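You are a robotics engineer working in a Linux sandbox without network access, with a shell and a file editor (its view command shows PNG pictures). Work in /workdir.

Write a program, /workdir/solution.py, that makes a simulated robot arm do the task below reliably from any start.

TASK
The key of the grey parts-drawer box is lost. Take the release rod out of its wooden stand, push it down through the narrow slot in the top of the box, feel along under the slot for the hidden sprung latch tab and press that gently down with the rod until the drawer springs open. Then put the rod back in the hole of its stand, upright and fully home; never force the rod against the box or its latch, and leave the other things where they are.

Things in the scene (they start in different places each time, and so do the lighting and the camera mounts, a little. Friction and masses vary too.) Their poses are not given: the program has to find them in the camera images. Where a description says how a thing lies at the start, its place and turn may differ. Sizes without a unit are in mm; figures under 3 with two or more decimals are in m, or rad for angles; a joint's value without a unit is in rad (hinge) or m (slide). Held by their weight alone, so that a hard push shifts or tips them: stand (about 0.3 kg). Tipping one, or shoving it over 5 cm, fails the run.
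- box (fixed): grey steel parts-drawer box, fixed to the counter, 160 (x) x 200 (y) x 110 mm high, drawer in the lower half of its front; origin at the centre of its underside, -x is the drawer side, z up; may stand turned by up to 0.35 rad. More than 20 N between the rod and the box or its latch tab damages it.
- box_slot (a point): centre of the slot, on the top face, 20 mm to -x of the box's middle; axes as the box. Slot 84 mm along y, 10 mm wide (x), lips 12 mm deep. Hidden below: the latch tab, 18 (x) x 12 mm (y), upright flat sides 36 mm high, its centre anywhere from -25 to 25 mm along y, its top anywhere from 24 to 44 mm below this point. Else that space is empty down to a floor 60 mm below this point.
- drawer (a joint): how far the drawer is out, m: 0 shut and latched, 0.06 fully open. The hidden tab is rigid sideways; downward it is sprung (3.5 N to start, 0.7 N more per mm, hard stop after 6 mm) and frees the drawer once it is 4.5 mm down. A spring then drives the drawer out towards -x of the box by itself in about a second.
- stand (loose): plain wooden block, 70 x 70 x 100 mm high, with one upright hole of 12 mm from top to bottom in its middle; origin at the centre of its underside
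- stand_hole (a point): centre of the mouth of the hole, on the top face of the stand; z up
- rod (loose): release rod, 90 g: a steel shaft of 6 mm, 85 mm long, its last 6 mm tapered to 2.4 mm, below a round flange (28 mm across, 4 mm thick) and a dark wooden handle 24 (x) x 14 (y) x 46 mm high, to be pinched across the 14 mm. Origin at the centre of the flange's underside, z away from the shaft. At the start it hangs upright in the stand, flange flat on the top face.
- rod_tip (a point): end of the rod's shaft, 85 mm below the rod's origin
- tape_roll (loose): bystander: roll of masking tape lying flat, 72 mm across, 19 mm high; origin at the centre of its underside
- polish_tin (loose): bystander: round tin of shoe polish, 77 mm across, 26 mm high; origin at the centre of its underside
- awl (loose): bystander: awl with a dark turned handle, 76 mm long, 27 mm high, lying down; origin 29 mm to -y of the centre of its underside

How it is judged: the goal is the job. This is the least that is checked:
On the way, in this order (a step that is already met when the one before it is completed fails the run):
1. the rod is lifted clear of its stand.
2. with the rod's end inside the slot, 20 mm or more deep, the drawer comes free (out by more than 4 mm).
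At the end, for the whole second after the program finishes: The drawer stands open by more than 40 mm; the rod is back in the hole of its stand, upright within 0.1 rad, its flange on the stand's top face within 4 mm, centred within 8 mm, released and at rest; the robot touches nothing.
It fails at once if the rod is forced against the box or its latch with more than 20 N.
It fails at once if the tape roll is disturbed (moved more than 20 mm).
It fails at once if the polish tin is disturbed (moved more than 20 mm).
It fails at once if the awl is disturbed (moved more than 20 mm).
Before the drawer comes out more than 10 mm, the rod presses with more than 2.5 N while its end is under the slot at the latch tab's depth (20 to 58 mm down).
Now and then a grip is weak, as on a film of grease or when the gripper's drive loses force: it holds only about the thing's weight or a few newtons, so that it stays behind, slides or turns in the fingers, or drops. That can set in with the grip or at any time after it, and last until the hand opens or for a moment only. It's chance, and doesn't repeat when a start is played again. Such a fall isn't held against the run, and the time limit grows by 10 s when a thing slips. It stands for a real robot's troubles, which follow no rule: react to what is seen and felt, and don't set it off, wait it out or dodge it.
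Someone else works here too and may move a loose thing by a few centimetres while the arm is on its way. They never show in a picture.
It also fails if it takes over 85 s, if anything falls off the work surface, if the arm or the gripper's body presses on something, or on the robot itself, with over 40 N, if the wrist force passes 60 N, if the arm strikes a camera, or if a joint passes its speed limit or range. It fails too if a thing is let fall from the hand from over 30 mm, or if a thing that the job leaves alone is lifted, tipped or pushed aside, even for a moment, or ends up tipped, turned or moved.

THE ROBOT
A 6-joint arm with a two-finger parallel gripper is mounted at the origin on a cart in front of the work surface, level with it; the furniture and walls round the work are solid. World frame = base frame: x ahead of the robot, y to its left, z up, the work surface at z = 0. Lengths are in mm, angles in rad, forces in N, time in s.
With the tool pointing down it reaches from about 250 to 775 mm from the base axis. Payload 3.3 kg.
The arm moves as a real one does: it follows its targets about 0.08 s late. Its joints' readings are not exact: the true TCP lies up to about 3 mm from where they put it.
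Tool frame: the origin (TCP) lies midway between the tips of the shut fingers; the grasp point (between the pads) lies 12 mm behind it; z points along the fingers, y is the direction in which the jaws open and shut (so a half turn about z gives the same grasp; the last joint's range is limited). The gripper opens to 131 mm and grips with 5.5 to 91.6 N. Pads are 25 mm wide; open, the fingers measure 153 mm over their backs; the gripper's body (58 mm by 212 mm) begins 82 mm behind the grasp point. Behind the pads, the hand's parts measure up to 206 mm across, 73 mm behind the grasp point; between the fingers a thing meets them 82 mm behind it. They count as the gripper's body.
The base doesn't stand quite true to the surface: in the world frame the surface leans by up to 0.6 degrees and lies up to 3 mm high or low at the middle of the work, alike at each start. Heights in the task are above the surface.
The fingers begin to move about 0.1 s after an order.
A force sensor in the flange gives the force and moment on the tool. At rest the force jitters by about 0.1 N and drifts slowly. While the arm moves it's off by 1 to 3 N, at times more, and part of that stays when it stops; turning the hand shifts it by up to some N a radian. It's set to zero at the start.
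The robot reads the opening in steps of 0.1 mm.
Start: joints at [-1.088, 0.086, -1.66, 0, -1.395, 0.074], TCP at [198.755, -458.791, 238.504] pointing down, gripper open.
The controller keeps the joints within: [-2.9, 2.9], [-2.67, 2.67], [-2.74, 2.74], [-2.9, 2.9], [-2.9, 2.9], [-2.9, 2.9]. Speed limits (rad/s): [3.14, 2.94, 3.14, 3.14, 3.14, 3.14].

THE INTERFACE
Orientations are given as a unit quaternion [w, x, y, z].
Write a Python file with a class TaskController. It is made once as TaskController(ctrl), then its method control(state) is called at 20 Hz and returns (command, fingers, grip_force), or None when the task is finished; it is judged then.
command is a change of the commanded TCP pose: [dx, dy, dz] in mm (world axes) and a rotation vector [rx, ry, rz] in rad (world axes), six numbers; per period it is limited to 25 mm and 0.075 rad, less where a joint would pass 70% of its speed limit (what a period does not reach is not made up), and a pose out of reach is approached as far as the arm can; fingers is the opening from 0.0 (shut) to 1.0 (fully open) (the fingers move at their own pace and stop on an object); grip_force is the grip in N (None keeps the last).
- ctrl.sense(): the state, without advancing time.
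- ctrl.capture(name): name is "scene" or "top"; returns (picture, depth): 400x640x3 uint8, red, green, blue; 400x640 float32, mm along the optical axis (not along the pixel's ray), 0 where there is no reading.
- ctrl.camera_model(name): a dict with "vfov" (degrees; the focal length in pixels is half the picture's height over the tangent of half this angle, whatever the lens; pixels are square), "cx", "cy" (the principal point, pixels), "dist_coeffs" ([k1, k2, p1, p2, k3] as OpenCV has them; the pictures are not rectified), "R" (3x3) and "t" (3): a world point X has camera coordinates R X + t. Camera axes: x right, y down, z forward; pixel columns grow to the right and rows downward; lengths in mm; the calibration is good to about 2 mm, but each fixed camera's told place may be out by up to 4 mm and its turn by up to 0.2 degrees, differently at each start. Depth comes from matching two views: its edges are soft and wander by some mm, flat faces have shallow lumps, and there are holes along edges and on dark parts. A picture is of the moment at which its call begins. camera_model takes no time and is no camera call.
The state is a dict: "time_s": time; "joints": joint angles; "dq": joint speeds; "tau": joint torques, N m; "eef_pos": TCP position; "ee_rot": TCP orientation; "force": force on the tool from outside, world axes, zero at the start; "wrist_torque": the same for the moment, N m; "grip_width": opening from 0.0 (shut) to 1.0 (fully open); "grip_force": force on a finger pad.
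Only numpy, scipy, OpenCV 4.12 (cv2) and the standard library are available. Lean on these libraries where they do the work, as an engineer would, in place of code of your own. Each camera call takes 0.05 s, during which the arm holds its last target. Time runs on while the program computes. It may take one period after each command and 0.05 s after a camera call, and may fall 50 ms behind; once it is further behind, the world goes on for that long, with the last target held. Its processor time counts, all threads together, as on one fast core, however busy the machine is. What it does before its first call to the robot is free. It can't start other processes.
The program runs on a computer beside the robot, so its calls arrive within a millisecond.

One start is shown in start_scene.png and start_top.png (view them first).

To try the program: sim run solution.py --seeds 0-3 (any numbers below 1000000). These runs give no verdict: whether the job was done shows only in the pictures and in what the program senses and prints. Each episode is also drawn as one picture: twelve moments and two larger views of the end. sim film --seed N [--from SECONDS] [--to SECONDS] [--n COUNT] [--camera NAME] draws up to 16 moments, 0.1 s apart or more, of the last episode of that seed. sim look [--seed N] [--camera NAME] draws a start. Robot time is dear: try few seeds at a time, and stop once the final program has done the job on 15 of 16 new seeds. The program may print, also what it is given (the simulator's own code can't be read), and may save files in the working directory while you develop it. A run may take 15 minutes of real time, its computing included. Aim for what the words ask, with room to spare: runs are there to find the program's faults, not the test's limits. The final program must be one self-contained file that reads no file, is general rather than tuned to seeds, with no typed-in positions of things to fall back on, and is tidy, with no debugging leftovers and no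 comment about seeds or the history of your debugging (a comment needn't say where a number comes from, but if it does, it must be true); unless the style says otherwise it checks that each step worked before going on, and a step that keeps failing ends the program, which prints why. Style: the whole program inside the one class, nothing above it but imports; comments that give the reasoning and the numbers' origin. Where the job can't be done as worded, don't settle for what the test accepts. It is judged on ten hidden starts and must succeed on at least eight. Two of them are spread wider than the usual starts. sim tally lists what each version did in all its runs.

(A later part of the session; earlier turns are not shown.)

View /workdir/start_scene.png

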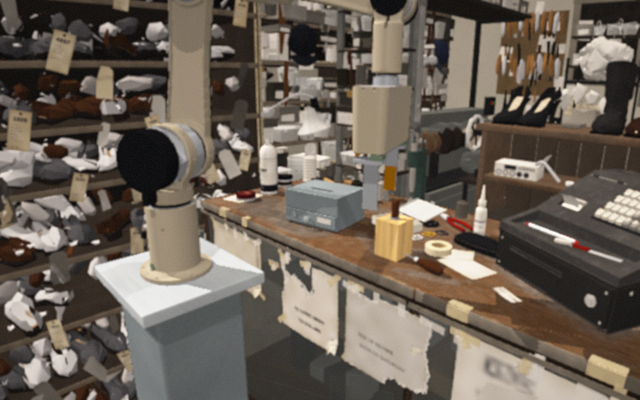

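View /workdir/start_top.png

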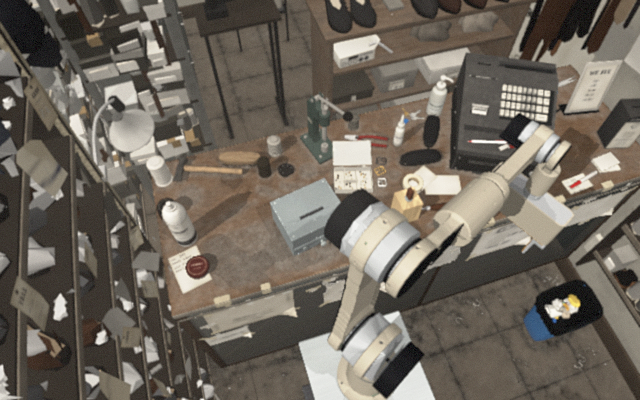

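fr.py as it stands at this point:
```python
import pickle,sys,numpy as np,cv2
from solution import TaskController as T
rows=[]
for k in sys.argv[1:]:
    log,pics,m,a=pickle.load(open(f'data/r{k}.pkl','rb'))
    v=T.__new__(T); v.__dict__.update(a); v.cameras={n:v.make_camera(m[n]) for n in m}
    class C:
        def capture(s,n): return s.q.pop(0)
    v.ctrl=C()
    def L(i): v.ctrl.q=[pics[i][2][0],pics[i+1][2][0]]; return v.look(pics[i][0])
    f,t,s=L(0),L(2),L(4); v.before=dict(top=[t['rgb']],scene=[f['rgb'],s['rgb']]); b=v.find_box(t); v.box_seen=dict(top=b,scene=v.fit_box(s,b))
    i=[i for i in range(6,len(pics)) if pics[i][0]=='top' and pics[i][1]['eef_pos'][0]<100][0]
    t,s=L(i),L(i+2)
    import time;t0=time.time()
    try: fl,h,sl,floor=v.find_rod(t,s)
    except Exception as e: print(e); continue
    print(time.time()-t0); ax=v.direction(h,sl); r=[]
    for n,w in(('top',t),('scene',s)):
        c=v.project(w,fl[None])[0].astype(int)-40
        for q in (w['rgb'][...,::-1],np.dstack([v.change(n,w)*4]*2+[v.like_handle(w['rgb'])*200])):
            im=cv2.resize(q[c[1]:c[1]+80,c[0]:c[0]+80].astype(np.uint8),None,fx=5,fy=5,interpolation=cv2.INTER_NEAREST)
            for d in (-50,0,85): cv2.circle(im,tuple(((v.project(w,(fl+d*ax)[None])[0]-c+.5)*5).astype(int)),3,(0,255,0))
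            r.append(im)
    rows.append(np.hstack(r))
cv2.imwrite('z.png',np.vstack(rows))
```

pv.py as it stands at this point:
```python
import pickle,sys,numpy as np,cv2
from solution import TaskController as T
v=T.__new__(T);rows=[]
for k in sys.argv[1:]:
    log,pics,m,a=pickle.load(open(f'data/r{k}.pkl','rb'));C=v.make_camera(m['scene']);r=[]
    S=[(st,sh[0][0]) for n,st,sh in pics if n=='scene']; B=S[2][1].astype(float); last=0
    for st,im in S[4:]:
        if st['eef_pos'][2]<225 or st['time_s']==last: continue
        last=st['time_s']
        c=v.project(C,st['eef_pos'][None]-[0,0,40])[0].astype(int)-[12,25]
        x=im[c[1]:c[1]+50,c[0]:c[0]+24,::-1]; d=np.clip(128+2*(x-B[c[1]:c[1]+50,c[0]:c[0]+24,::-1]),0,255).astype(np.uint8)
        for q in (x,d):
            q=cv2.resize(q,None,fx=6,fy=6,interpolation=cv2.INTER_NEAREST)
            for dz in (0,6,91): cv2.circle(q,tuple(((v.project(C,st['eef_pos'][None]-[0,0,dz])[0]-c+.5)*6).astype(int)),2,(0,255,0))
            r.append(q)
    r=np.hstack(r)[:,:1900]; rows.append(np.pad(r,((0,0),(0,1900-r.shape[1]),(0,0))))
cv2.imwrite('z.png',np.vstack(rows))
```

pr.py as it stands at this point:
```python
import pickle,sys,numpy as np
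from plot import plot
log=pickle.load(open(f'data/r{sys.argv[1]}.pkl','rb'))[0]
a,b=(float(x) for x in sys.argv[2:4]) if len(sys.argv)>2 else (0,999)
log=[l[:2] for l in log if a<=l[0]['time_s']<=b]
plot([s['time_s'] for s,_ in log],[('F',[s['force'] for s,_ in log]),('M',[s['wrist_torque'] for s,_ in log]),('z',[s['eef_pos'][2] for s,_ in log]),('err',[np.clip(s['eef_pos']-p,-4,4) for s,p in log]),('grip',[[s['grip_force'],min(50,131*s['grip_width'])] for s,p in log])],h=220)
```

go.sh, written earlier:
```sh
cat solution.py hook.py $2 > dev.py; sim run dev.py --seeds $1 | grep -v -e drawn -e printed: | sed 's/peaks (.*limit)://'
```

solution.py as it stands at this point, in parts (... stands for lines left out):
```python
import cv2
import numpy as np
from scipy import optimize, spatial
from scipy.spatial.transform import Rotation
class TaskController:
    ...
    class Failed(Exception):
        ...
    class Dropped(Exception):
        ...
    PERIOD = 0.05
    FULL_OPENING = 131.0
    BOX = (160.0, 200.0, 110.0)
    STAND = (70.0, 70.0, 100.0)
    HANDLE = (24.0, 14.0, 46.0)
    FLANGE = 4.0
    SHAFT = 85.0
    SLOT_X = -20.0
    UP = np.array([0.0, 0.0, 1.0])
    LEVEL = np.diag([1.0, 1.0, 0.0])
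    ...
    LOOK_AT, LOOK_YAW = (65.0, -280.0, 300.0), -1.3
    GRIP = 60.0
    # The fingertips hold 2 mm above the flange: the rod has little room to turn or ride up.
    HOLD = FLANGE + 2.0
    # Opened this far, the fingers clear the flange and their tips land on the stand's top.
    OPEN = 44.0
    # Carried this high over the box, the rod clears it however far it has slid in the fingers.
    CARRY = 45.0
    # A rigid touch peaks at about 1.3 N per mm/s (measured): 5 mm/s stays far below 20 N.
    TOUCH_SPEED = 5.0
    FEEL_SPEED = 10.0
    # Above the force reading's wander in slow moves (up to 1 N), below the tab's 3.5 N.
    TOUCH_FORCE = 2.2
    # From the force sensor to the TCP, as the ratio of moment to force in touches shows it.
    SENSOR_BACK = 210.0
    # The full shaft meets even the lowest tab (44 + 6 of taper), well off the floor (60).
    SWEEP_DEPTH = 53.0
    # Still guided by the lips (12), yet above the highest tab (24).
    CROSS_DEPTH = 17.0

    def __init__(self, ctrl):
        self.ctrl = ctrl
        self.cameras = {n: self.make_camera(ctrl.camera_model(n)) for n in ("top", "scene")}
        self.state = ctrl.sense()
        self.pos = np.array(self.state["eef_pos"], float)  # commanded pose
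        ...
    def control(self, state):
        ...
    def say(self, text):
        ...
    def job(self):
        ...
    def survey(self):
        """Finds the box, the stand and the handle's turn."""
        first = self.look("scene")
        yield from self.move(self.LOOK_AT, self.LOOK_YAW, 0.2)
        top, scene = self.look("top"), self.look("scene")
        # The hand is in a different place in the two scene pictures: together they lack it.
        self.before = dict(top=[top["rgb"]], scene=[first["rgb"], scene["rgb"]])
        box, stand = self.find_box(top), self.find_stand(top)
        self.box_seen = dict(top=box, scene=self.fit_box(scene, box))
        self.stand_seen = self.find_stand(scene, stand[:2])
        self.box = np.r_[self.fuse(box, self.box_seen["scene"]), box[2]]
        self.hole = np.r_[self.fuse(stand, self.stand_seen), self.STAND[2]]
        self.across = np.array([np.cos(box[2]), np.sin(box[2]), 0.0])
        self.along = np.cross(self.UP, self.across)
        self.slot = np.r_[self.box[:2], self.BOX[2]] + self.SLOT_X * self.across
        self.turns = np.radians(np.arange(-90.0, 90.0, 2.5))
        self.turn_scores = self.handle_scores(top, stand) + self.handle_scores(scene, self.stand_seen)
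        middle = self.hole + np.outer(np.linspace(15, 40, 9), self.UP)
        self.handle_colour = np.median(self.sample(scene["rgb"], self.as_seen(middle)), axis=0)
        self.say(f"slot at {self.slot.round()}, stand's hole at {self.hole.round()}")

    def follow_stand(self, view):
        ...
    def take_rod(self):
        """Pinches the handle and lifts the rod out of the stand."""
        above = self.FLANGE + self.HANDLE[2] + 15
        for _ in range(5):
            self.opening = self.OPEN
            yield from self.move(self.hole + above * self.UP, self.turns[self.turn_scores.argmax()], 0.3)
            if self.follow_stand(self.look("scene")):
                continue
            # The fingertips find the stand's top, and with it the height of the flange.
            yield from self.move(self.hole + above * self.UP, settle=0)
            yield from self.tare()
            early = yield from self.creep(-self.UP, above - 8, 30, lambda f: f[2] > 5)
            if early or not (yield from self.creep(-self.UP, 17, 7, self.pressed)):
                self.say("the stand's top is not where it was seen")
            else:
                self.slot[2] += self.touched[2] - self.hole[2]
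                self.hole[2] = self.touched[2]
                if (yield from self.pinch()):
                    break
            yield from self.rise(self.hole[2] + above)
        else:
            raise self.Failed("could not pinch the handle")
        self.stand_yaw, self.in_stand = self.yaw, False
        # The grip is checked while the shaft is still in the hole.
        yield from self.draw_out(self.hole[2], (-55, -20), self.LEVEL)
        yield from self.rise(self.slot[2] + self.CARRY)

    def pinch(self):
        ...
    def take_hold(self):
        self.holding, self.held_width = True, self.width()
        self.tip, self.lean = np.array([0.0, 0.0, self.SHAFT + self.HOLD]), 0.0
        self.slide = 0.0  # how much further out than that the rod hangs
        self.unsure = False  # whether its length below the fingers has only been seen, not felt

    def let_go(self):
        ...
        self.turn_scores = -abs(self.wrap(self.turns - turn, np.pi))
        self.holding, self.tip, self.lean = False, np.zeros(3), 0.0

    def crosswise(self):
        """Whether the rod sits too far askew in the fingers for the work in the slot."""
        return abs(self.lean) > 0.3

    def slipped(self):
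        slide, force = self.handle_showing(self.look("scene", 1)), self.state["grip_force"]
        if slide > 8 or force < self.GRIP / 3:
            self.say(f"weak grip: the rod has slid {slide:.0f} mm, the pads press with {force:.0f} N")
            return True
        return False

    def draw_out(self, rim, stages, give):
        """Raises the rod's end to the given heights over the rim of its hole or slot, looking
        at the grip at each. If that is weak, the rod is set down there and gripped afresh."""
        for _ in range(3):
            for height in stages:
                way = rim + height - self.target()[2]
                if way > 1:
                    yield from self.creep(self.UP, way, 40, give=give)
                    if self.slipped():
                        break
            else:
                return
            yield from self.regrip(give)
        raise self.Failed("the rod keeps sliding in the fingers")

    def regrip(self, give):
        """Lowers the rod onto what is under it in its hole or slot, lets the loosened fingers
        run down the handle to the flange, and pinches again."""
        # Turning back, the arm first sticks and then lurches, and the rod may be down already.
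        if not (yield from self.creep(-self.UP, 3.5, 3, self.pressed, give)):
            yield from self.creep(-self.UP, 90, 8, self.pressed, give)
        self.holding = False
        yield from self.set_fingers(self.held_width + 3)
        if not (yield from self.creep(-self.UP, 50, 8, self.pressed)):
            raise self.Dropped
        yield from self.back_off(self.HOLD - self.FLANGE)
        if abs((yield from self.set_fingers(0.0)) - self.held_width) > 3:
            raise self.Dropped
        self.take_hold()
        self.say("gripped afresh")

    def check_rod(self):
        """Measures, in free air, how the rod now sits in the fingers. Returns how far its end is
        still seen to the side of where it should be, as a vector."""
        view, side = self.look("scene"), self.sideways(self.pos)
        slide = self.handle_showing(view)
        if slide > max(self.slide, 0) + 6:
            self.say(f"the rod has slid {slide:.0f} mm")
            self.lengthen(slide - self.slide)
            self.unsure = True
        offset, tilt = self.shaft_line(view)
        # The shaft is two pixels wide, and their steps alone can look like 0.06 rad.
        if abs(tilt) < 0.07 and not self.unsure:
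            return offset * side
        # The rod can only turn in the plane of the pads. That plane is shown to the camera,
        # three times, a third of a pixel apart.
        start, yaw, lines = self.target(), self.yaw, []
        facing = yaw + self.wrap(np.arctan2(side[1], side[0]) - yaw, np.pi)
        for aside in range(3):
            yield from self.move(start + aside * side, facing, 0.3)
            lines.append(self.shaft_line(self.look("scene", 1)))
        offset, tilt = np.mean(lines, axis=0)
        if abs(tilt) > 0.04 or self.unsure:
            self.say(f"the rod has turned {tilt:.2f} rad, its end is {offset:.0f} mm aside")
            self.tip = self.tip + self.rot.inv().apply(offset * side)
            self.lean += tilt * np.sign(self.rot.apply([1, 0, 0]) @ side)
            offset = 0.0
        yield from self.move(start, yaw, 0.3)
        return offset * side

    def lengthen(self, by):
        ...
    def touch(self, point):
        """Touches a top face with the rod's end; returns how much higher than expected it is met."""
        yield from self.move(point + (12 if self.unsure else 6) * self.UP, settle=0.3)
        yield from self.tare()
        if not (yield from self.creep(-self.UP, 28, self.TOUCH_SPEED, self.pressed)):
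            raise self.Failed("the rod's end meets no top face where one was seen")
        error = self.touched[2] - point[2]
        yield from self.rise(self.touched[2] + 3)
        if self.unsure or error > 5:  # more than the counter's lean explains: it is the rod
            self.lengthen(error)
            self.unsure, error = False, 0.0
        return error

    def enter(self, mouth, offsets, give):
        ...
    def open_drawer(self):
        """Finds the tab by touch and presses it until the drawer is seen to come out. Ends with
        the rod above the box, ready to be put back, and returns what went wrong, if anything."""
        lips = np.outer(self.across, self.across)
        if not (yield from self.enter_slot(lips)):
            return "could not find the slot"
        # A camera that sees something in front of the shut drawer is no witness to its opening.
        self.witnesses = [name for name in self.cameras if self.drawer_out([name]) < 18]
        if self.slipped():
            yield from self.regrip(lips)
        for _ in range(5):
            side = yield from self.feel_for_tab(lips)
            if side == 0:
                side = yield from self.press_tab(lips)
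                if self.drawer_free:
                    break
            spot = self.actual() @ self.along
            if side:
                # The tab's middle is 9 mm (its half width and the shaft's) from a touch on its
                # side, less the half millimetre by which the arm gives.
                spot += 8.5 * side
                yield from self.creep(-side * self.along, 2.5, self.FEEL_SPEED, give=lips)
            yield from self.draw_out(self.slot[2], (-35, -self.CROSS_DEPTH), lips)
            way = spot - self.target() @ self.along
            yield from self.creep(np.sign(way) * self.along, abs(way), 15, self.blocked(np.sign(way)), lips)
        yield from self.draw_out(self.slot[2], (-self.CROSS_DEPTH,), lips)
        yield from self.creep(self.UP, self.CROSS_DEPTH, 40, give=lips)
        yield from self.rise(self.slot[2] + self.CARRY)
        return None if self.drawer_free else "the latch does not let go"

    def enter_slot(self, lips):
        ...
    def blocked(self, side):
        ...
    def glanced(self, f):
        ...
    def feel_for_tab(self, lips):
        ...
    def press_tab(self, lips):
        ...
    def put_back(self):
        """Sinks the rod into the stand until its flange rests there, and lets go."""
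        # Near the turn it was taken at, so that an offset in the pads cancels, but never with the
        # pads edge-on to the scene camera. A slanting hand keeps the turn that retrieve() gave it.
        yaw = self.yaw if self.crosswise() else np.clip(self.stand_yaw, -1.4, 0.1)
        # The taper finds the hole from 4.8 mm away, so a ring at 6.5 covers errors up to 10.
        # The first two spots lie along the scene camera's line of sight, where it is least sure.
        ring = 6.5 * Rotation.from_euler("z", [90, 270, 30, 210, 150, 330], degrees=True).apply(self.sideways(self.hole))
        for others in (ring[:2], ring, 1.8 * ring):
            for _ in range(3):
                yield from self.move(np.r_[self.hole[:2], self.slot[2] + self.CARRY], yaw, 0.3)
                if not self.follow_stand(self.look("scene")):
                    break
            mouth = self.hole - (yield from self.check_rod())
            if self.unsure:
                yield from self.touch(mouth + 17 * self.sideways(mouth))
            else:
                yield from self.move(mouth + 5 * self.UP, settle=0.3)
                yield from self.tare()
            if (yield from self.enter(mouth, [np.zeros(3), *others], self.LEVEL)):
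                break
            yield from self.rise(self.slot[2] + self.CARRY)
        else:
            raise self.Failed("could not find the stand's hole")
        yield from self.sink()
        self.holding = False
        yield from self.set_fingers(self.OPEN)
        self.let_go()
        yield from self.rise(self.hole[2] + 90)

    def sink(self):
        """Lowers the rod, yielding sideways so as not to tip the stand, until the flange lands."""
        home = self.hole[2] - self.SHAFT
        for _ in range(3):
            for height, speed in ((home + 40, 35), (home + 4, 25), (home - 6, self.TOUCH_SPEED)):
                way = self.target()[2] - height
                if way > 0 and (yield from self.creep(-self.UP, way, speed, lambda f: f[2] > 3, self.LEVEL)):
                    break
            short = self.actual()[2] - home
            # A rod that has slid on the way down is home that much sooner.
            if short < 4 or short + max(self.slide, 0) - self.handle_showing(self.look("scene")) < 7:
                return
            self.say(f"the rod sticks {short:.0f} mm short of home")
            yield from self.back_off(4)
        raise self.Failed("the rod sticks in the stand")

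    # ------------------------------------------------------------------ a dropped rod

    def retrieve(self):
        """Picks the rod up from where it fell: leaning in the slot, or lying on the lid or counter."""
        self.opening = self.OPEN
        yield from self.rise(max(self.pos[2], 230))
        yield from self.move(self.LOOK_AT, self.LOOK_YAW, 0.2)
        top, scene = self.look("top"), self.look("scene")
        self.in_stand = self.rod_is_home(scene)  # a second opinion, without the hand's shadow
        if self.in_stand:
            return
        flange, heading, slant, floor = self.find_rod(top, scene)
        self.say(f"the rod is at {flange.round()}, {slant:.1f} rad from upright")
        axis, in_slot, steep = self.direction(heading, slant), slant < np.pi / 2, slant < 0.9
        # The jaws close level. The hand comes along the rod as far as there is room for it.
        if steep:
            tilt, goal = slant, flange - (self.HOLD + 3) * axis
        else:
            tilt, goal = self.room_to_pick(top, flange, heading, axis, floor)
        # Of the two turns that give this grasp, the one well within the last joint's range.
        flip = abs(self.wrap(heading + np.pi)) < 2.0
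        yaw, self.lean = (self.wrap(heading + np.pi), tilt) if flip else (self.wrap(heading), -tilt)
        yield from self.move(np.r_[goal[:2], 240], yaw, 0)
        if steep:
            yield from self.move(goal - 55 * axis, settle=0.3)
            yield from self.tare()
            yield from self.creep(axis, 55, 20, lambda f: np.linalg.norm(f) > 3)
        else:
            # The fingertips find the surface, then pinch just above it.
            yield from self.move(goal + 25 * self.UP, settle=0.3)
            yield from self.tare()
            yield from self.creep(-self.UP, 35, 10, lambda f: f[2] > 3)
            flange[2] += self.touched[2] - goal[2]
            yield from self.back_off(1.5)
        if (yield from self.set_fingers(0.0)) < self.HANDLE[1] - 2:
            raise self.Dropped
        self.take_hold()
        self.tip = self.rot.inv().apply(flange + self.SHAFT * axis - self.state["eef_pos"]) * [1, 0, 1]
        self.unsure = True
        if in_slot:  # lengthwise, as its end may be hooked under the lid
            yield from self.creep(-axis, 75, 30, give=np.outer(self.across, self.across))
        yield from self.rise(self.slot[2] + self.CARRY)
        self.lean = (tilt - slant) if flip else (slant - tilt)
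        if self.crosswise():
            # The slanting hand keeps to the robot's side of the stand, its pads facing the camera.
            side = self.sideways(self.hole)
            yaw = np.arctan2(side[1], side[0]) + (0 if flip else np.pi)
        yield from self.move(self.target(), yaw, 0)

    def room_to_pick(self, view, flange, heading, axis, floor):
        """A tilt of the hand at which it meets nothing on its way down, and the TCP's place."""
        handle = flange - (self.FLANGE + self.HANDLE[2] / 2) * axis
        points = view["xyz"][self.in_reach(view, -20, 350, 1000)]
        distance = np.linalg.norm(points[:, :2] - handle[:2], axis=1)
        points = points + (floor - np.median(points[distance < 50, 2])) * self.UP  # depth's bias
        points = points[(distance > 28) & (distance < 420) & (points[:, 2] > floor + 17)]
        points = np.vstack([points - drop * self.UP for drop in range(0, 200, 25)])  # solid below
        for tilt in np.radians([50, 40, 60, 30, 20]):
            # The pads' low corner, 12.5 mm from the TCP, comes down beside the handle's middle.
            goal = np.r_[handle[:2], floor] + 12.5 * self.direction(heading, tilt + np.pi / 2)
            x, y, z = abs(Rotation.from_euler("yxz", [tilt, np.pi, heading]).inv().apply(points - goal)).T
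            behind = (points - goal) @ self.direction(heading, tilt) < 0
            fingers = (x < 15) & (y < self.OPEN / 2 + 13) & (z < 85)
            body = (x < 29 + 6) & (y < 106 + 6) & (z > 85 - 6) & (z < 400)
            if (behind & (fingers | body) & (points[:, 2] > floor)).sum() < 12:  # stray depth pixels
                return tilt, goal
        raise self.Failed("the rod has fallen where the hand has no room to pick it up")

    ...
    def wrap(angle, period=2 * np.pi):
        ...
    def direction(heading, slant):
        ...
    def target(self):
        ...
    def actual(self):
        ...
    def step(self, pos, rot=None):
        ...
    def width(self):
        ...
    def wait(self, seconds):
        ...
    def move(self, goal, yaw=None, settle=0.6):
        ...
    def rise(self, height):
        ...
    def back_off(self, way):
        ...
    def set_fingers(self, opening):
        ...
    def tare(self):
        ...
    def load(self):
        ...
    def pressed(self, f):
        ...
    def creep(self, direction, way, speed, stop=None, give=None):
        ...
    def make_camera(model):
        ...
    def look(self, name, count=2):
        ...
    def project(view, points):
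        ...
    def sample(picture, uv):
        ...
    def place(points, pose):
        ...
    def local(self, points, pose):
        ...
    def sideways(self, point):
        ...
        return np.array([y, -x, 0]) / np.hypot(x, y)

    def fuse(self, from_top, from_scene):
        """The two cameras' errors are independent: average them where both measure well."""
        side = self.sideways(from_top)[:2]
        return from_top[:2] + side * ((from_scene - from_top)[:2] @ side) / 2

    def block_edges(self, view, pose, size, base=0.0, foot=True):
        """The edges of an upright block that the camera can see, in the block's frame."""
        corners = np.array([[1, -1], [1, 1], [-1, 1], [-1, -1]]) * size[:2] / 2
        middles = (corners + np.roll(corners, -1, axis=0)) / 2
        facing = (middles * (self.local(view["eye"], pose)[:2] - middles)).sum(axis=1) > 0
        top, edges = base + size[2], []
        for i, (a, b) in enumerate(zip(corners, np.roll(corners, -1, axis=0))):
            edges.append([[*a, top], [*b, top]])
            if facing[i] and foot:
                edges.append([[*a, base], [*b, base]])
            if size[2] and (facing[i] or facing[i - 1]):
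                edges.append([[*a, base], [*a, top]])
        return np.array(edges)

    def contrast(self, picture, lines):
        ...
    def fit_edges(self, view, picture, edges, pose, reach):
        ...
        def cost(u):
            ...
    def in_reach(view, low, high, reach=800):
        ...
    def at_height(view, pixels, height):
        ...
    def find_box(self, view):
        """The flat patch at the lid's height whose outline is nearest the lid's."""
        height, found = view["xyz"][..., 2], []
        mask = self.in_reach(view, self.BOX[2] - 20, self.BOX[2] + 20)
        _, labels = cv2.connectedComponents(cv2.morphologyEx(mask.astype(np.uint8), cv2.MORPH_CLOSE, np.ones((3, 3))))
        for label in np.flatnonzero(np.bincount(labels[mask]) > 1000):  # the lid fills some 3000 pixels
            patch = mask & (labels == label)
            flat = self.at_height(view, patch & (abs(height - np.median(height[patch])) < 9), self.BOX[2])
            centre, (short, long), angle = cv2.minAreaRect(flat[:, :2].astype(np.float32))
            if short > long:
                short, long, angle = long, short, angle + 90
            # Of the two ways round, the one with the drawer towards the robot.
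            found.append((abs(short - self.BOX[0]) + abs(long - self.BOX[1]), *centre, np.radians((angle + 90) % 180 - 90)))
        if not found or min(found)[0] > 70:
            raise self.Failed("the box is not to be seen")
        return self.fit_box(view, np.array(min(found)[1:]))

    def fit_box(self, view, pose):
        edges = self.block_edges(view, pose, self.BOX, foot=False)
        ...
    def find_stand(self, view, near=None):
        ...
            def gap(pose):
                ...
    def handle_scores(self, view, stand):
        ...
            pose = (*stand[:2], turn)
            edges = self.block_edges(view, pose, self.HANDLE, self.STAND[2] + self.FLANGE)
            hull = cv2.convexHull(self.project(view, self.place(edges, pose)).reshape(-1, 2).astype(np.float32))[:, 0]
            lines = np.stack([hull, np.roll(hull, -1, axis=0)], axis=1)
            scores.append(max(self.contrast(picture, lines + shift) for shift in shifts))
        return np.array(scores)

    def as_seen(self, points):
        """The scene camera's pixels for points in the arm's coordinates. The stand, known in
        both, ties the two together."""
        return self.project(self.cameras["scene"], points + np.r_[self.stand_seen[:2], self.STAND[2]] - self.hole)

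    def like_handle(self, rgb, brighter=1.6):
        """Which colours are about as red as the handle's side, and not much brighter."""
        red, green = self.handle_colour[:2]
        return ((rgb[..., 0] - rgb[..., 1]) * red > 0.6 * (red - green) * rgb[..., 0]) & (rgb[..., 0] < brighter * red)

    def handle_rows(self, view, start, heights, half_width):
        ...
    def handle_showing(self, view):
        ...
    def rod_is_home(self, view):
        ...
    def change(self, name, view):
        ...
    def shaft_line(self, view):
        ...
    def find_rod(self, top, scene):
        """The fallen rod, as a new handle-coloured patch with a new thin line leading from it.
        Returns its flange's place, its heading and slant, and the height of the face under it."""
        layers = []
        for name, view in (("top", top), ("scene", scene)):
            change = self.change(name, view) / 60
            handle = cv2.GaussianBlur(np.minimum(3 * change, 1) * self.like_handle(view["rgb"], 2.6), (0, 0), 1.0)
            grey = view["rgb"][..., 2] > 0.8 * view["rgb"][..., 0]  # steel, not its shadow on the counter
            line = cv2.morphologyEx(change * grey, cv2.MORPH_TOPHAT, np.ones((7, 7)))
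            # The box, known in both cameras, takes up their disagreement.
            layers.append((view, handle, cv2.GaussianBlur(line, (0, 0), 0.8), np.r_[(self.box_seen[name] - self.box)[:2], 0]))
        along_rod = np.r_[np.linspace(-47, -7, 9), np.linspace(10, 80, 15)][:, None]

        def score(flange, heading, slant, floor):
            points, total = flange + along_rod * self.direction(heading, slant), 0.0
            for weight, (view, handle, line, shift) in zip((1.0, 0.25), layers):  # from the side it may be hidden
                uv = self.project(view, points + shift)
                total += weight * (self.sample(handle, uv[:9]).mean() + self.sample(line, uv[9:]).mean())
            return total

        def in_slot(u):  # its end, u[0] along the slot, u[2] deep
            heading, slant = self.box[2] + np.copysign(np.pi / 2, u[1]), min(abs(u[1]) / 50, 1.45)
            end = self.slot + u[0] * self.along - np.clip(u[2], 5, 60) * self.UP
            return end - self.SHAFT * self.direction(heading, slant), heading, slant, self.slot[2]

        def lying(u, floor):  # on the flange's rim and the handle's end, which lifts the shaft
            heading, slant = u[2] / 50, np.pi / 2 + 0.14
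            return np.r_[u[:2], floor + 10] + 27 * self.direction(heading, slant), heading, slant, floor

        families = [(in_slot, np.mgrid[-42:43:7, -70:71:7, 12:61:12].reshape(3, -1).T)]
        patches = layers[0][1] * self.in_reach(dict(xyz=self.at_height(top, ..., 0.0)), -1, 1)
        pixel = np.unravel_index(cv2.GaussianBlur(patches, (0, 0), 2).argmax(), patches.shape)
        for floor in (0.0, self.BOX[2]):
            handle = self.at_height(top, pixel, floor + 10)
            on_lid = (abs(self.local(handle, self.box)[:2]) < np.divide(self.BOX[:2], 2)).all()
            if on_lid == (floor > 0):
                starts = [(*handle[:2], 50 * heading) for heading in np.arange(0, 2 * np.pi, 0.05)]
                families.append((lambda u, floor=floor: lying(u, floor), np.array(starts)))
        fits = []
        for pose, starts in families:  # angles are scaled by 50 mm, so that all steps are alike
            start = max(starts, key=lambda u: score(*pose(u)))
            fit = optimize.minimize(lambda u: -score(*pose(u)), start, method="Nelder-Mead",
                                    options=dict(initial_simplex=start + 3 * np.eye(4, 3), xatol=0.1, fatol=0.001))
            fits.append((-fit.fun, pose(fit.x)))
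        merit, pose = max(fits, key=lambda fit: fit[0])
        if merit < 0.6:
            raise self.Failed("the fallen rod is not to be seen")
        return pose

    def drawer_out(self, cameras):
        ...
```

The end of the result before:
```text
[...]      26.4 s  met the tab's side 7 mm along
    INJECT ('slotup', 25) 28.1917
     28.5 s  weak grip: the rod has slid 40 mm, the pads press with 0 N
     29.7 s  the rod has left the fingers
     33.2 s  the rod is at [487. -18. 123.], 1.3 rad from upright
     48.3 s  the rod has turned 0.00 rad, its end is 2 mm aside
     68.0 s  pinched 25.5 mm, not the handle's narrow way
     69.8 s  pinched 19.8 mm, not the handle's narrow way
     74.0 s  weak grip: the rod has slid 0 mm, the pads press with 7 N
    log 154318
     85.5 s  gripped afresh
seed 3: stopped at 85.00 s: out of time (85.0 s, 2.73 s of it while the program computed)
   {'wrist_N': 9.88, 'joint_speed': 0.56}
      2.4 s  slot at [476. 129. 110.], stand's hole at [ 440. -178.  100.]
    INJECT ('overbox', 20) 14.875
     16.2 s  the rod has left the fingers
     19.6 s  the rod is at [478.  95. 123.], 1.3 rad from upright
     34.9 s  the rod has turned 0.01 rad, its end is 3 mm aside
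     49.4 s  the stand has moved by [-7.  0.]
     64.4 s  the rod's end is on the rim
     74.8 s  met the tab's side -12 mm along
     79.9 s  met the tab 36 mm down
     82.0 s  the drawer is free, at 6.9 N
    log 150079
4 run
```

```bash
cd /workdir; python3 - <<'E'
s=open('solution.py').read()
def R(a,b):
    global s
    assert s.count(a)==1,(a,s.count(a))
    s=s.replace(a,b)
def cut(a,b,new):
    global s
    i=s.index(a); j=s.index(b,i) if b else len(s)
    s=s[:i]+new+s[j:]
R("CROSS_DEPTH = 17.0","CROSS_DEPTH = 15.0")
R("self.tip, self.lean = np.array([0.0, 0.0, self.SHAFT + self.HOLD]), 0.0\n","self.tip, self.lean = self.rot.inv().apply(-(self.SHAFT + self.HOLD) * self.UP), self.pitch\n")
R("abs(self.lean) > 0.3","abs(self.lean) > 0.4")
cut("    def slipped(self):","    def check_rod",'''    def slipped(self):
        """Whether the rod is seen to have slid, or the fingers' drive is felt to have weakened."""
        self.showing, force = self.handle_showing(self.look("scene", 1)), self.state["grip_force"]
        if self.showing > 6 or force < self.GRIP / 3:
            self.say(f"weak grip: the rod has slid {self.showing:.0f} mm, the pads press with {force:.0f} N")
            return True
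        return False

    def draw_out(self, stages, support, give):
        """Raises the rod's end within its hole or slot to the given heights, looking at the grip
        at each. If that is weak, the rod is set down there and gripped afresh."""
        for _ in range(3):
            for height in stages:
                way = height - self.target()[2]
                if way > 1:
                    yield from self.creep(self.UP, way, 40, give=give)
                    if self.slipped():
                        break
            else:
                return
            yield from self.regrip(support, give)
        raise self.Failed("the rod keeps sliding in the fingers")

    def regrip(self, support, give):
        """Lowers the rod until it is supported (its end no higher than support), lets the
        loosened fingers run down the handle to the flange, and pinches again."""
        free = self.target()[2] - support - max(self.showing - self.slide, 0) - self.UNSEEN_SLIDE
        # Turning back, the arm first sticks and then lurches, and the rod may be down already.
        for way, speed in ((free, 30) if free > 5 else (3.5, 3), (60, 8)):
            if (yield from self.creep(-self.UP, way, speed, self.pressed, give)):
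                break
        self.holding = False
        yield from self.set_fingers(self.held_width + 3)
        yield from self.creep(-self.UP, self.handle_showing(self.look("scene", 1)) - 6, 25, self.pressed)
        if not (yield from self.creep(-self.UP, 25, 7, self.pressed)):
            raise self.Dropped
        yield from self.back_off(self.HOLD - self.FLANGE)
        if abs((yield from self.set_fingers(0.0)) - self.held_width) > 3:
            raise self.Dropped
        self.take_hold()
        self.say("gripped afresh")

''')
R("    # A rigid touch","    # The camera can miss a slide of up to 10 mm, so every approach slows down this far ahead.\n    UNSEEN_SLIDE = 12.0\n    # A rigid touch")
R("self.draw_out(self.hole[2], (-55, -20), self.LEVEL)","self.draw_out(self.hole[2] - np.array([55, 20]), self.hole[2] - self.SHAFT, self.LEVEL)")
R("            yield from self.regrip(lips)\n","            yield from self.regrip(highest_tab, lips)\n")
R("        if self.slipped():\n            yield from self.regrip(highest","        highest_tab, crossing = self.slot[2] - 24, self.slot[2] - self.CROSS_DEPTH\n        if self.slipped():\n            yield from self.regrip(highest")
R("self.draw_out(self.slot[2], (-35, -self.CROSS_DEPTH), lips)","self.draw_out((crossing - 19, crossing), highest_tab, lips)")
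R("self.draw_out(self.slot[2], (-self.CROSS_DEPTH,), lips)","self.draw_out((crossing,), highest_tab, lips)")
R("""            yield from self.creep(np.sign(way) * self.along, abs(way), 15, self.blocked(np.sign(way)), lips)
""","""            if (yield from self.creep(np.sign(way) * self.along, abs(way), 15, self.blocked(np.sign(way)), lips)):
                self.say("the rod hangs lower than it should")
                yield from self.regrip(highest_tab, lips)
""")
R("""        yield from self.move(point + (12 if self.unsure else 6) * self.UP, settle=0.3)
        yield from self.tare()
        if not (yield from self.creep(-self.UP, 28, self.TOUCH_SPEED, self.pressed)):""","""        yield from self.move(point + self.UNSEEN_SLIDE * self.UP, settle=0.2)
        yield from self.tare()
        if not (yield from self.creep(-self.UP, 30, self.TOUCH_SPEED, self.pressed)):""")
R("TOUCH_SPEED = 5.0","TOUCH_SPEED = 6.0");R("5 mm/s stays far","6 mm/s stays far")
R("""            if self.unsure:
                yield from self.touch(mouth + 17 * self.sideways(mouth))
            else:
                yield from self.move(mouth + 5 * self.UP, settle=0.3)
                yield from self.tare()
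""","""            # The stand's height is known, so a touch beside the hole measures the rod's length.
            self.lengthen((yield from self.touch(mouth + 17 * self.sideways(mouth))))
""")
cut("    def sink(self):","    # ------------------------------------------------------------------ a dropped",'''    def sink(self):
        """Lowers the rod, yielding sideways so as not to tip the stand, until the flange lands."""
        home = self.hole[2] - self.SHAFT
        for _ in range(3):
            for height, speed in ((home + 40, 40), (home + 4, 30), (home - 6, self.TOUCH_SPEED)):
                way = self.target()[2] - height - max(self.handle_showing(self.look("scene", 1)) - self.slide, 0)
                if way > 0 and (yield from self.creep(-self.UP, way, speed, lambda f: f[2] > 3, self.LEVEL)):
                    break
            # A rod that has slid on the way down is home that much sooner.
            short = self.actual()[2] - home - max(self.handle_showing(self.look("scene")) - self.slide, 0)
            if short < self.UNSEEN_SLIDE:
                return
            self.say(f"the rod sticks {short:.0f} mm short of home")
            yield from self.back_off(4)
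        raise self.Failed("the rod sticks in the stand")

''')
R("np.radians([50, 40, 60, 30, 20])","np.radians([60, 50, 40, 30, 20])")
R("goal + 25 * self.UP","goal + 18 * self.UP");R("self.creep(-self.UP, 35, 10,","self.creep(-self.UP, 28, 10,")
R("self.creep(-axis, 75, 30,","self.creep(-axis, 75, 40,")
open('solution.py','w').write(s)
E
(cat inj.py; echo "MODES={140039:('sweep',6),154318:('slotup',25),150079:('overbox',20),142128:('lift2',20)}") > i1.py; sh go.sh 9,10,3,11 i1.py
```

```text
seed 9: ran (50.53 s, 0.82 s of it while the program computed)
   {'wrist_N': 8.19, 'joint_speed': 0.4}
      1.3 s  slot at [544. 105. 110.], stand's hole at [ 490. -130.  100.]
    INJECT ('sweep', 6) 27.725
     28.6 s  met the tab's side 15 mm along
     32.5 s  met the tab 19 mm down
     35.5 s  the drawer is free, at 6.6 N
     49.0 s  done: the drawer is open and the rod is home
    log 140039
seed 10: ran (54.72 s, 2.27 s of it while the program computed)
   {'wrist_N': 18.68, 'joint_speed': 0.66}
      1.8 s  slot at [493.  16. 110.], stand's hole at [ 422. -225.  100.]
     27.3 s  met the tab's side 6 mm along
    INJECT ('slotup', 25) 29.0667
     29.4 s  weak grip: the rod has slid 42 mm, the pads press with 0 N
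     30.6 s  the rod has left the fingers
     34.2 s  the rod is at [497.  -8. 124.], 1.7 rad from upright
     46.5 s  the rod has turned 0.10 rad, its end is 22 mm aside
     53.3 s  stopped: the rod's end meets no top face where one was seen
    log 154318
seed 3: ran (80.86 s, 2.26 s of it while the program computed)
   {'wrist_N': 9.2, 'joint_speed': 0.52}
      1.7 s  slot at [476. 129. 110.], stand's hole at [ 439. -178.  100.]
    INJECT ('overbox', 20) 14.3833
     15.7 s  the rod has left the fingers
     19.1 s  the rod is at [477. 106. 124.], 1.3 rad from upright
     32.1 s  the rod has slid 13 mm
     34.2 s  the rod has turned 0.01 rad, its end is 1 mm aside
     43.0 s  weak grip: the rod has slid 12 mm, the pads press with 60 N
     54.3 s  gripped afresh
     57.4 s  met the tab's side -13 mm along
     62.5 s  met the tab 33 mm down
     64.6 s  the drawer is free, at 6.8 N
     79.3 s  done: the drawer is open and the rod is home
    log 150079
seed 11: ran (61.65 s, 1.1 s of it while the program computed)
   {'wrist_N': 8.14, 'joint_speed': 0.34}
      1.7 s  slot at [515.  62. 110.], stand's hole at [ 441. -291.  100.]
    INJECT ('lift2', 20) 11.825
     13.1 s  the rod has left the fingers
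     38.5 s  met the tab's side -8 mm along
     42.9 s  met the tab 26 mm down
     45.0 s  the drawer is free, at 7.2 N
     60.0 s  done: the drawer is open and the rod is home
    log 142128
4 run
```

```bash
cd /workdir; python3 fr.py 154318 150079; cp z.png z1.png; python3 pv.py 154318; python3 pr.py 154318 28 54
```

View /workdir/z1.png

View /workdir/z.png

View /workdir/pl.png

```text
0.5919661521911621
0.6409590244293213
```

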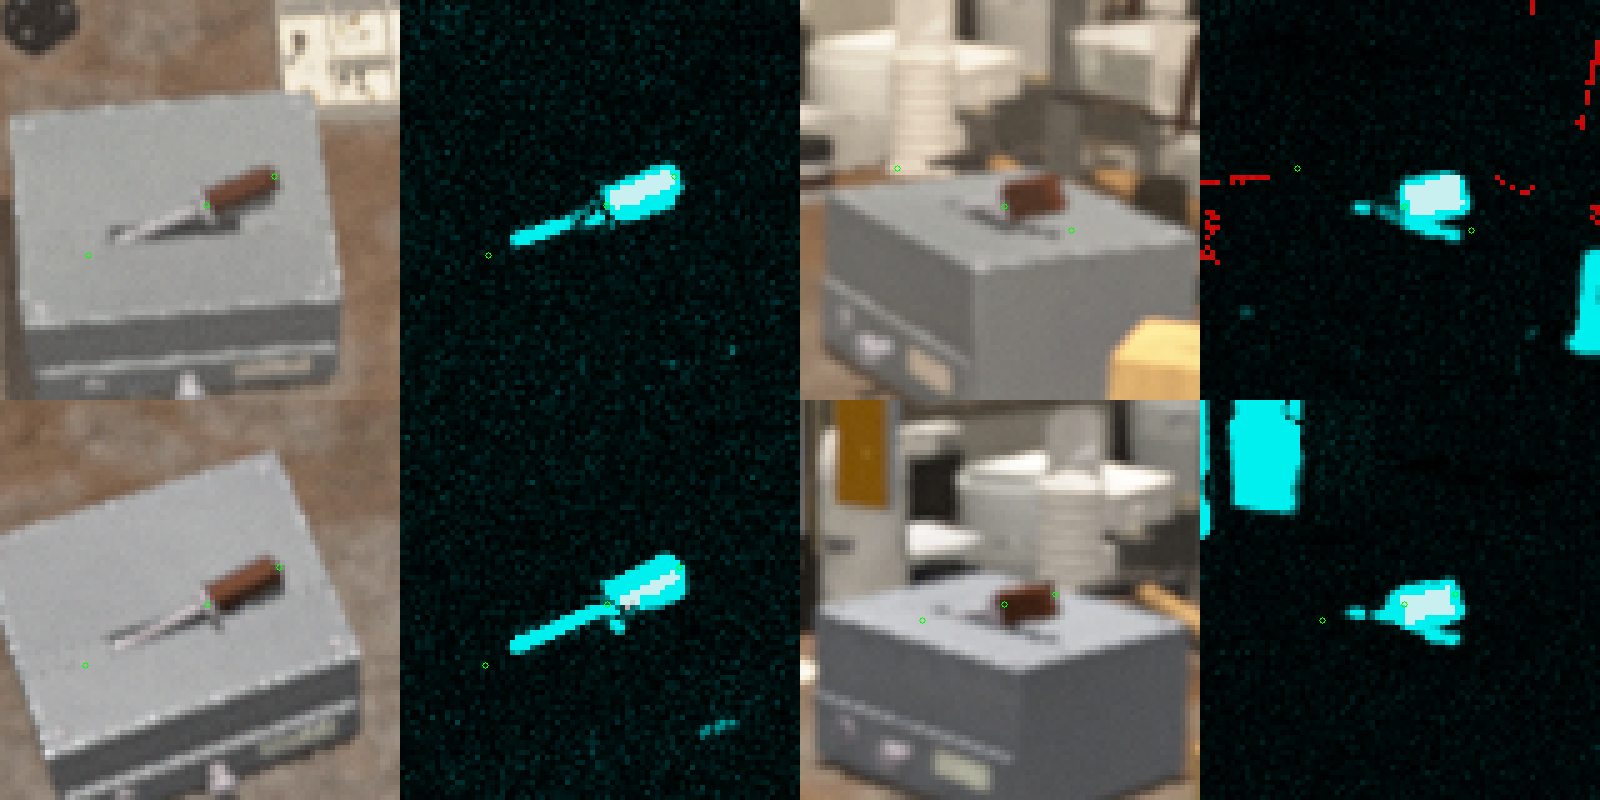

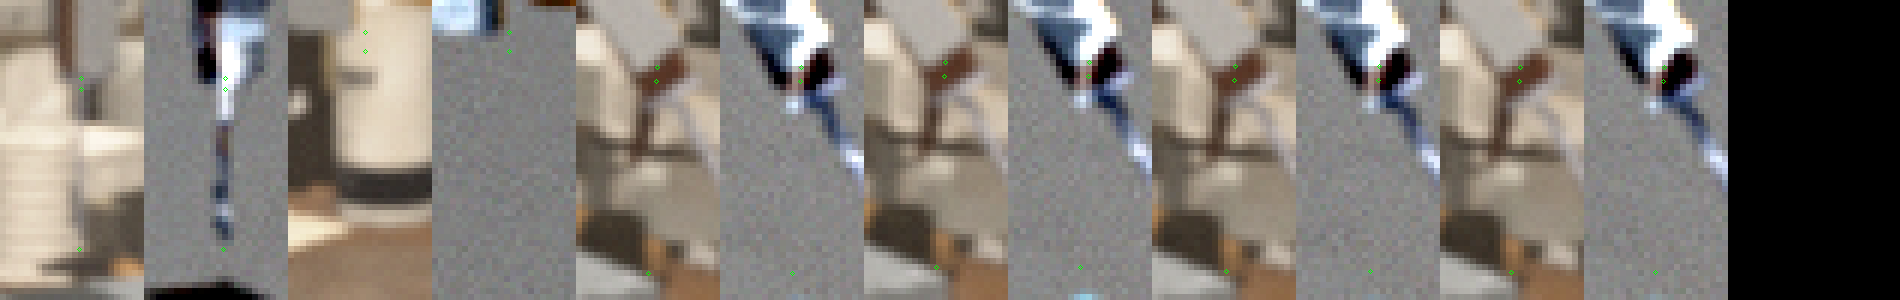

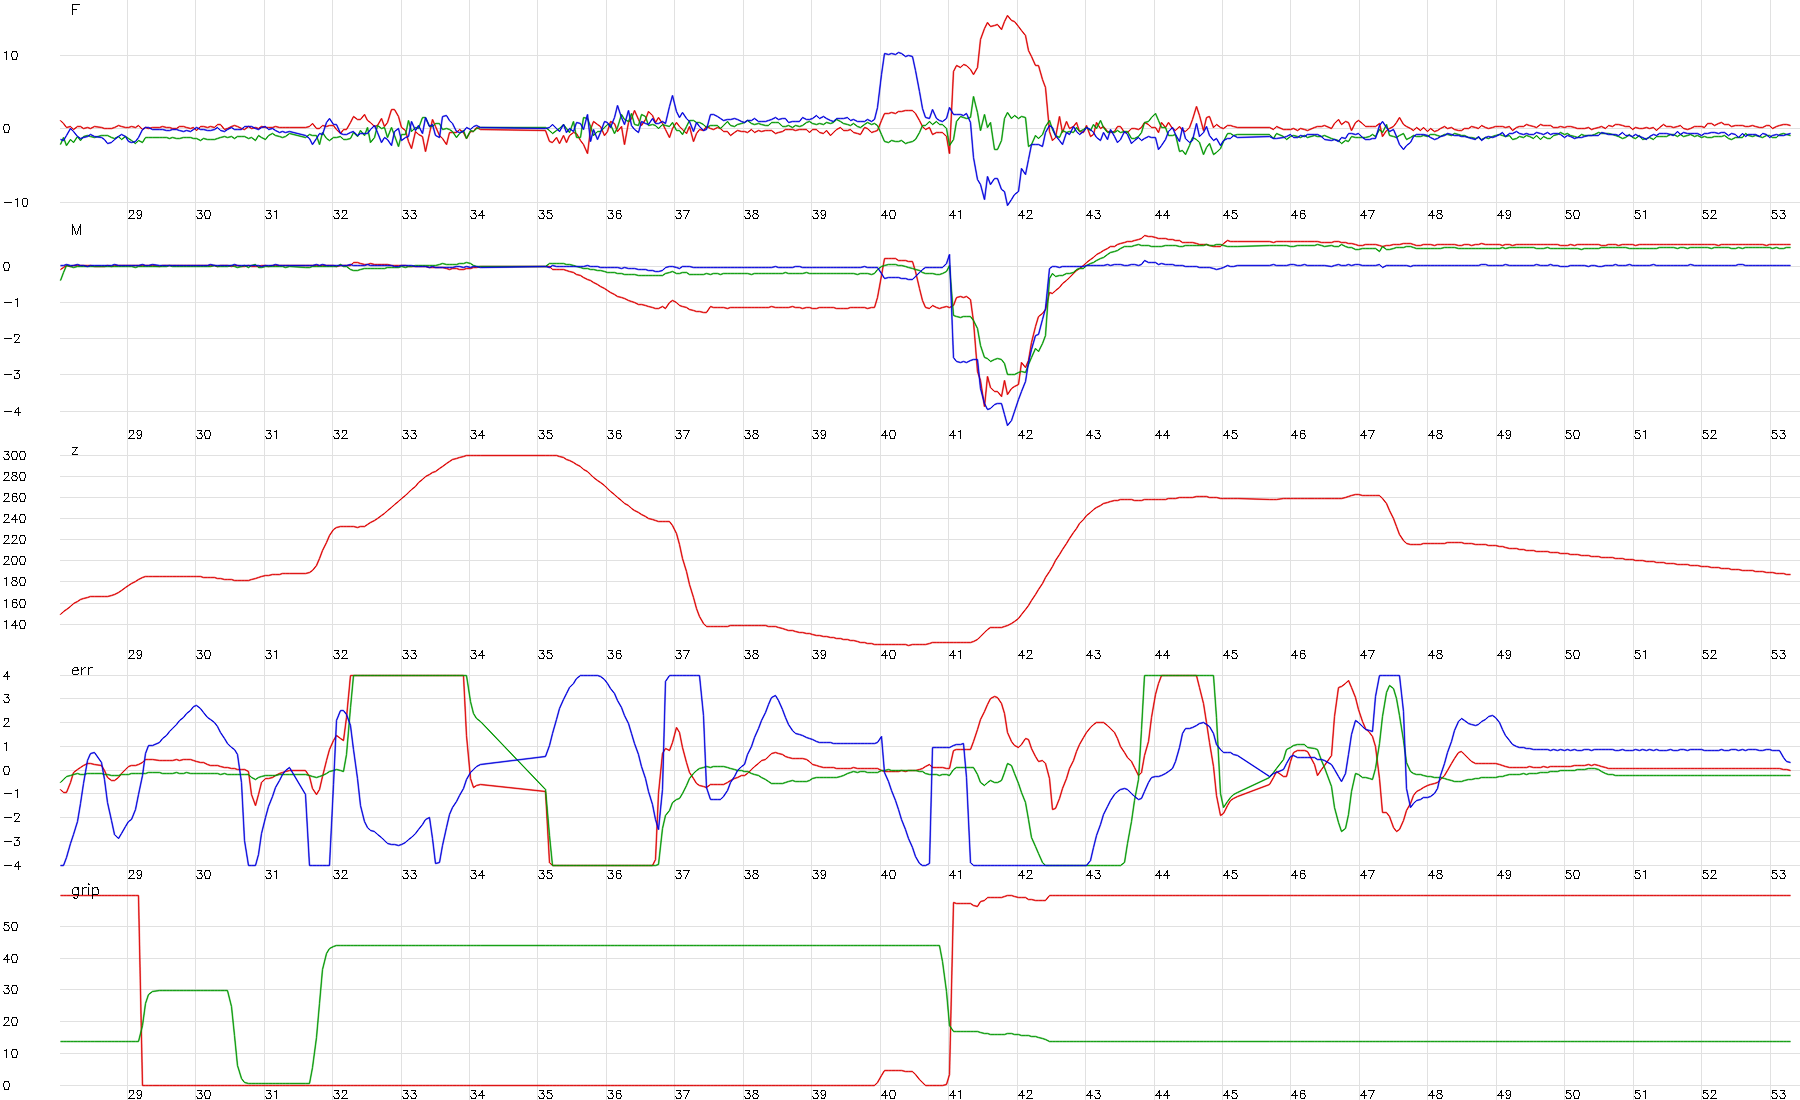

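```bash
cd /workdir; python3 - <<'E'
s=open('solution.py').read()
def R(a,b):
    global s
    assert s.count(a)==1,(a,s.count(a))
    s=s.replace(a,b)
R("""            points, total = flange + along_rod * self.direction(heading, slant), 0.0
""","""            points, total = flange + along_rod * self.direction(heading, slant), 0.0
            points = points[:max(12, (points[:, 2] > floor - 3).sum())]  # the lid hides the rest
""")
R("""        self.box_seen = dict(top=box, scene=self.fit_box(scene, box))
        self.stand_seen = self.find_stand(scene, stand[:2])
        self.box = np.r_[self.fuse(box, self.box_seen["scene"]), box[2]]
        self.hole = np.r_[self.fuse(stand, self.stand_seen), self.STAND[2]]
""","""        self.stand_seen = self.find_stand(scene, stand[:2])
        # The two cameras' errors are independent, so they are averaged in the direction that both
        # measure well. The box gets the same correction: the way from stand to slot is then one
        # camera's measure, in which that camera's error cancels.
        side = self.sideways(stand)
        self.top_error = side * ((stand - self.stand_seen) @ side) / 2
        self.box = box - self.top_error
        self.hole = np.r_[stand[:2], self.STAND[2]] - self.top_error
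""")
i=s.index("    def fuse(");j=s.index("    def block_edges");s=s[:i]+s[j:]
R("""        layers = []
        for name, view in (("top", top), ("scene", scene)):""","""        layers = []
        for name, view, error in (("top", top, self.top_error), ("scene", scene, self.scene_error())):""")
R("""            # The box, known in both cameras, takes up their disagreement.
""","")
R("np.r_[(self.box_seen[name] - self.box)[:2], 0]))","error))")
R("(view, handle, line, shift) in","(view, handle, line, error) in");R("self.project(view, points + shift)","self.project(view, points + error)")
R('''    def as_seen(self, points):
        """The scene camera's pixels for points in the arm's coordinates. The stand, known in
        both, ties the two together."""
        return self.project(self.cameras["scene"], points + np.r_[self.stand_seen[:2], self.STAND[2]] - self.hole)
''','''    def scene_error(self):
        """From the arm's coordinates to the scene camera's: the stand is known in both."""
        return np.r_[self.stand_seen[:2], self.STAND[2]] - self.hole

    def as_seen(self, points):
        """The scene camera's pixels for points in the arm's coordinates."""
        return self.project(self.cameras["scene"], points + self.scene_error())
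''')
R("""        return self.fit_box(view, np.array(min(found)[1:]))

    def fit_box(self, view, pose):
""","""        pose = np.array(min(found)[1:])
""")
R("whose outline is nearest the lid's.","whose outline is nearest the lid's, refined on the\n        box's edges and, counted twice, the slot's.")
R("            fits.append((-fit.fun, pose(fit.x)))\n","""            # In doubt it is in the slot: drawing a lying rod lengthwise does no harm.
            fits.append((-fit.fun * (1.2 if pose is in_slot else 1), pose(fit.x)))
            print('DBG',fit.fun,pose(fit.x))
""")
open('solution.py','w').write(s)
E
sed -i "s/; b=v.find_box(t); v.box_seen=.*/; v.top_error=v.find_box(t)-v.box; v.top_error[2]=0/" fr.py; python3 fr.py 154318 150079 160111 151836 159408; sed -i '/DBG/d' solution.py
```

```bash
cd /workdir; sh go.sh 20-27
```

```text
DBG -1.6260944604873657 (array([490.03888923,  -1.71669463, 133.83994247]), np.float64(1.3242171706982513), np.float64(1.0258550148723926), np.float64(108.32248991350671))
DBG -1.553834080696106 (array([496.78565955,  -7.80368607, 123.7676641 ]), np.float64(1.7555940248469524), 1.7107963267948967, 110.0)
0.7719085216522217
DBG -1.9763526916503906 (array([477.47639693, 104.52516597, 120.27136808]), np.float64(1.6313536991221205), np.float64(1.0402958435084277), np.float64(108.09298039558573))
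DBG -1.7839107513427734 (array([477.96630914, 105.24484347, 123.7676641 ]), np.float64(1.8817139109309644), 1.7107963267948967, 110.0)
0.8367993831634521
DBG -2.023263931274414 (array([478.37796297,  58.09010952, 119.79146812]), np.float64(1.7701789011370812), np.float64(0.9685829044756088), np.float64(108.6593866531883))
DBG -1.8663482666015625 (array([478.8802595 ,  57.95794018, 123.7676641 ]), np.float64(2.0135939151933653), 1.7107963267948967, 110.0)
0.6824686527252197
DBG -0.06432326883077621 (array([550.90660278,  89.20758398, 134.29066145]), np.float64(1.4165326237399931), np.float64(0.07187157791743076), np.float64(107.7590440503371))
DBG -1.8280446529388428 (array([485.54729481, -66.34007822,  13.7676641 ]), np.float64(4.190610224484807), 1.7107963267948967, 0.0)
0.683830976486206
DBG -0.07271178066730499 (array([564.60536765, 136.30137294, 126.80716631]), np.float64(-1.7598127218419584), np.float64(0.499565177397691), np.float64(111.70703928092928))
DBG -2.1906871795654297 (array([ 431.38232378, -155.52689352,   13.7676641 ]), np.float64(0.9568673245242649), 1.7107963267948967, 0.0)
0.6256332397460938
```

```text
seed 20: ran (51.78 s, 1.78 s of it while the program computed)
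   {'wrist_N': 8.11, 'joint_speed': 0.39}
      2.5 s  slot at [564. 147. 110.], stand's hole at [ 486. -109.  100.]
     26.8 s  met the tab's side 6 mm along
     32.8 s  met the tab 43 mm down
     34.9 s  the drawer is free, at 7.1 N
     50.3 s  done: the drawer is open and the rod is home
    log 156604
seed 21: ran (54.0 s, 1.8 s of it while the program computed)
   {'wrist_N': 8.05, 'joint_speed': 0.32}
      2.4 s  slot at [572. 147. 110.], stand's hole at [ 486. -223.  100.]
     27.0 s  met the tab's side 8 mm along
     31.2 s  met the tab 25 mm down
     33.3 s  the drawer is free, at 7.4 N
     37.1 s  the stand has moved by [4. 4.]
     42.8 s  the rod's end is on the rim
     44.5 s  the rod's end is on the rim
     52.3 s  done: the drawer is open and the rod is home
    log 132894
seed 22: ran (48.88 s, 0.88 s of it while the program computed)
   {'wrist_N': 7.91, 'joint_speed': 0.36}
      1.8 s  slot at [554. 102. 110.], stand's hole at [ 528. -130.  100.]
     26.1 s  met the tab's side 7 mm along
     30.4 s  met the tab 24 mm down
     32.5 s  the drawer is free, at 6.8 N
     47.4 s  the stand has moved by [5. 4.]
     47.4 s  done: the drawer is open and the rod is home
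    log 142674
seed 23: ran (49.93 s, 2.08 s of it while the program computed)
   {'wrist_N': 7.88, 'joint_speed': 0.35}
      2.8 s  slot at [551. 176. 110.], stand's hole at [ 453. -187.  100.]
     26.6 s  met the tab's side 16 mm along
     31.1 s  met the tab 27 mm down
     33.2 s  the drawer is free, at 7.4 N
     48.4 s  done: the drawer is open and the rod is home
    log 127500
seed 24: ran (8.56 s, 0.76 s of it while the program computed)
   {'wrist_N': 2.04, 'joint_speed': 0.31}
      1.3 s  slot at [462.  33. 110.], stand's hole at [ 442. -304.  100.]
      3.4 s  the stand has moved by [-33. -23.]
      4.2 s  the stand has moved by [32. 23.]
      5.1 s  the stand has moved by [-32. -23.]
      6.1 s  the stand has moved by [32. 23.]
      7.0 s  the stand has moved by [-9. -5.]
      7.0 s  stopped: could not pinch the handle
    log 153408
seed 25: ran (52.59 s, 1.29 s of it while the program computed)
   {'wrist_N': 9.03, 'joint_speed': 0.38}
      1.9 s  slot at [452.  94. 110.], stand's hole at [ 452. -120.  100.]
     28.0 s  met the tab's side -17 mm along
     33.8 s  met the tab 40 mm down
     35.9 s  the drawer is free, at 7.0 N
     51.0 s  done: the drawer is open and the rod is home
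    log 138674
seed 26: ran (47.12 s, 0.82 s of it while the program computed)
   {'wrist_N': 7.97, 'joint_speed': 0.3}
      1.9 s  slot at [535.  46. 110.], stand's hole at [ 485. -256.  100.]
     23.6 s  met the tab 39 mm down
     28.3 s  met the tab 33 mm down
     30.4 s  the drawer is free, at 6.8 N
     45.6 s  done: the drawer is open and the rod is home
    log 133071
seed 27: ran (42.19 s, 0.79 s of it while the program computed)
   {'wrist_N': 9.2, 'joint_speed': 0.64}
      1.8 s  slot at [548.  52. 110.], stand's hole at [ 438. -265.  100.]
     23.4 s  met the tab 28 mm down
     25.5 s  the drawer is free, at 7.4 N
     40.6 s  done: the drawer is open and the rod is home
    log 125863
8 run
```

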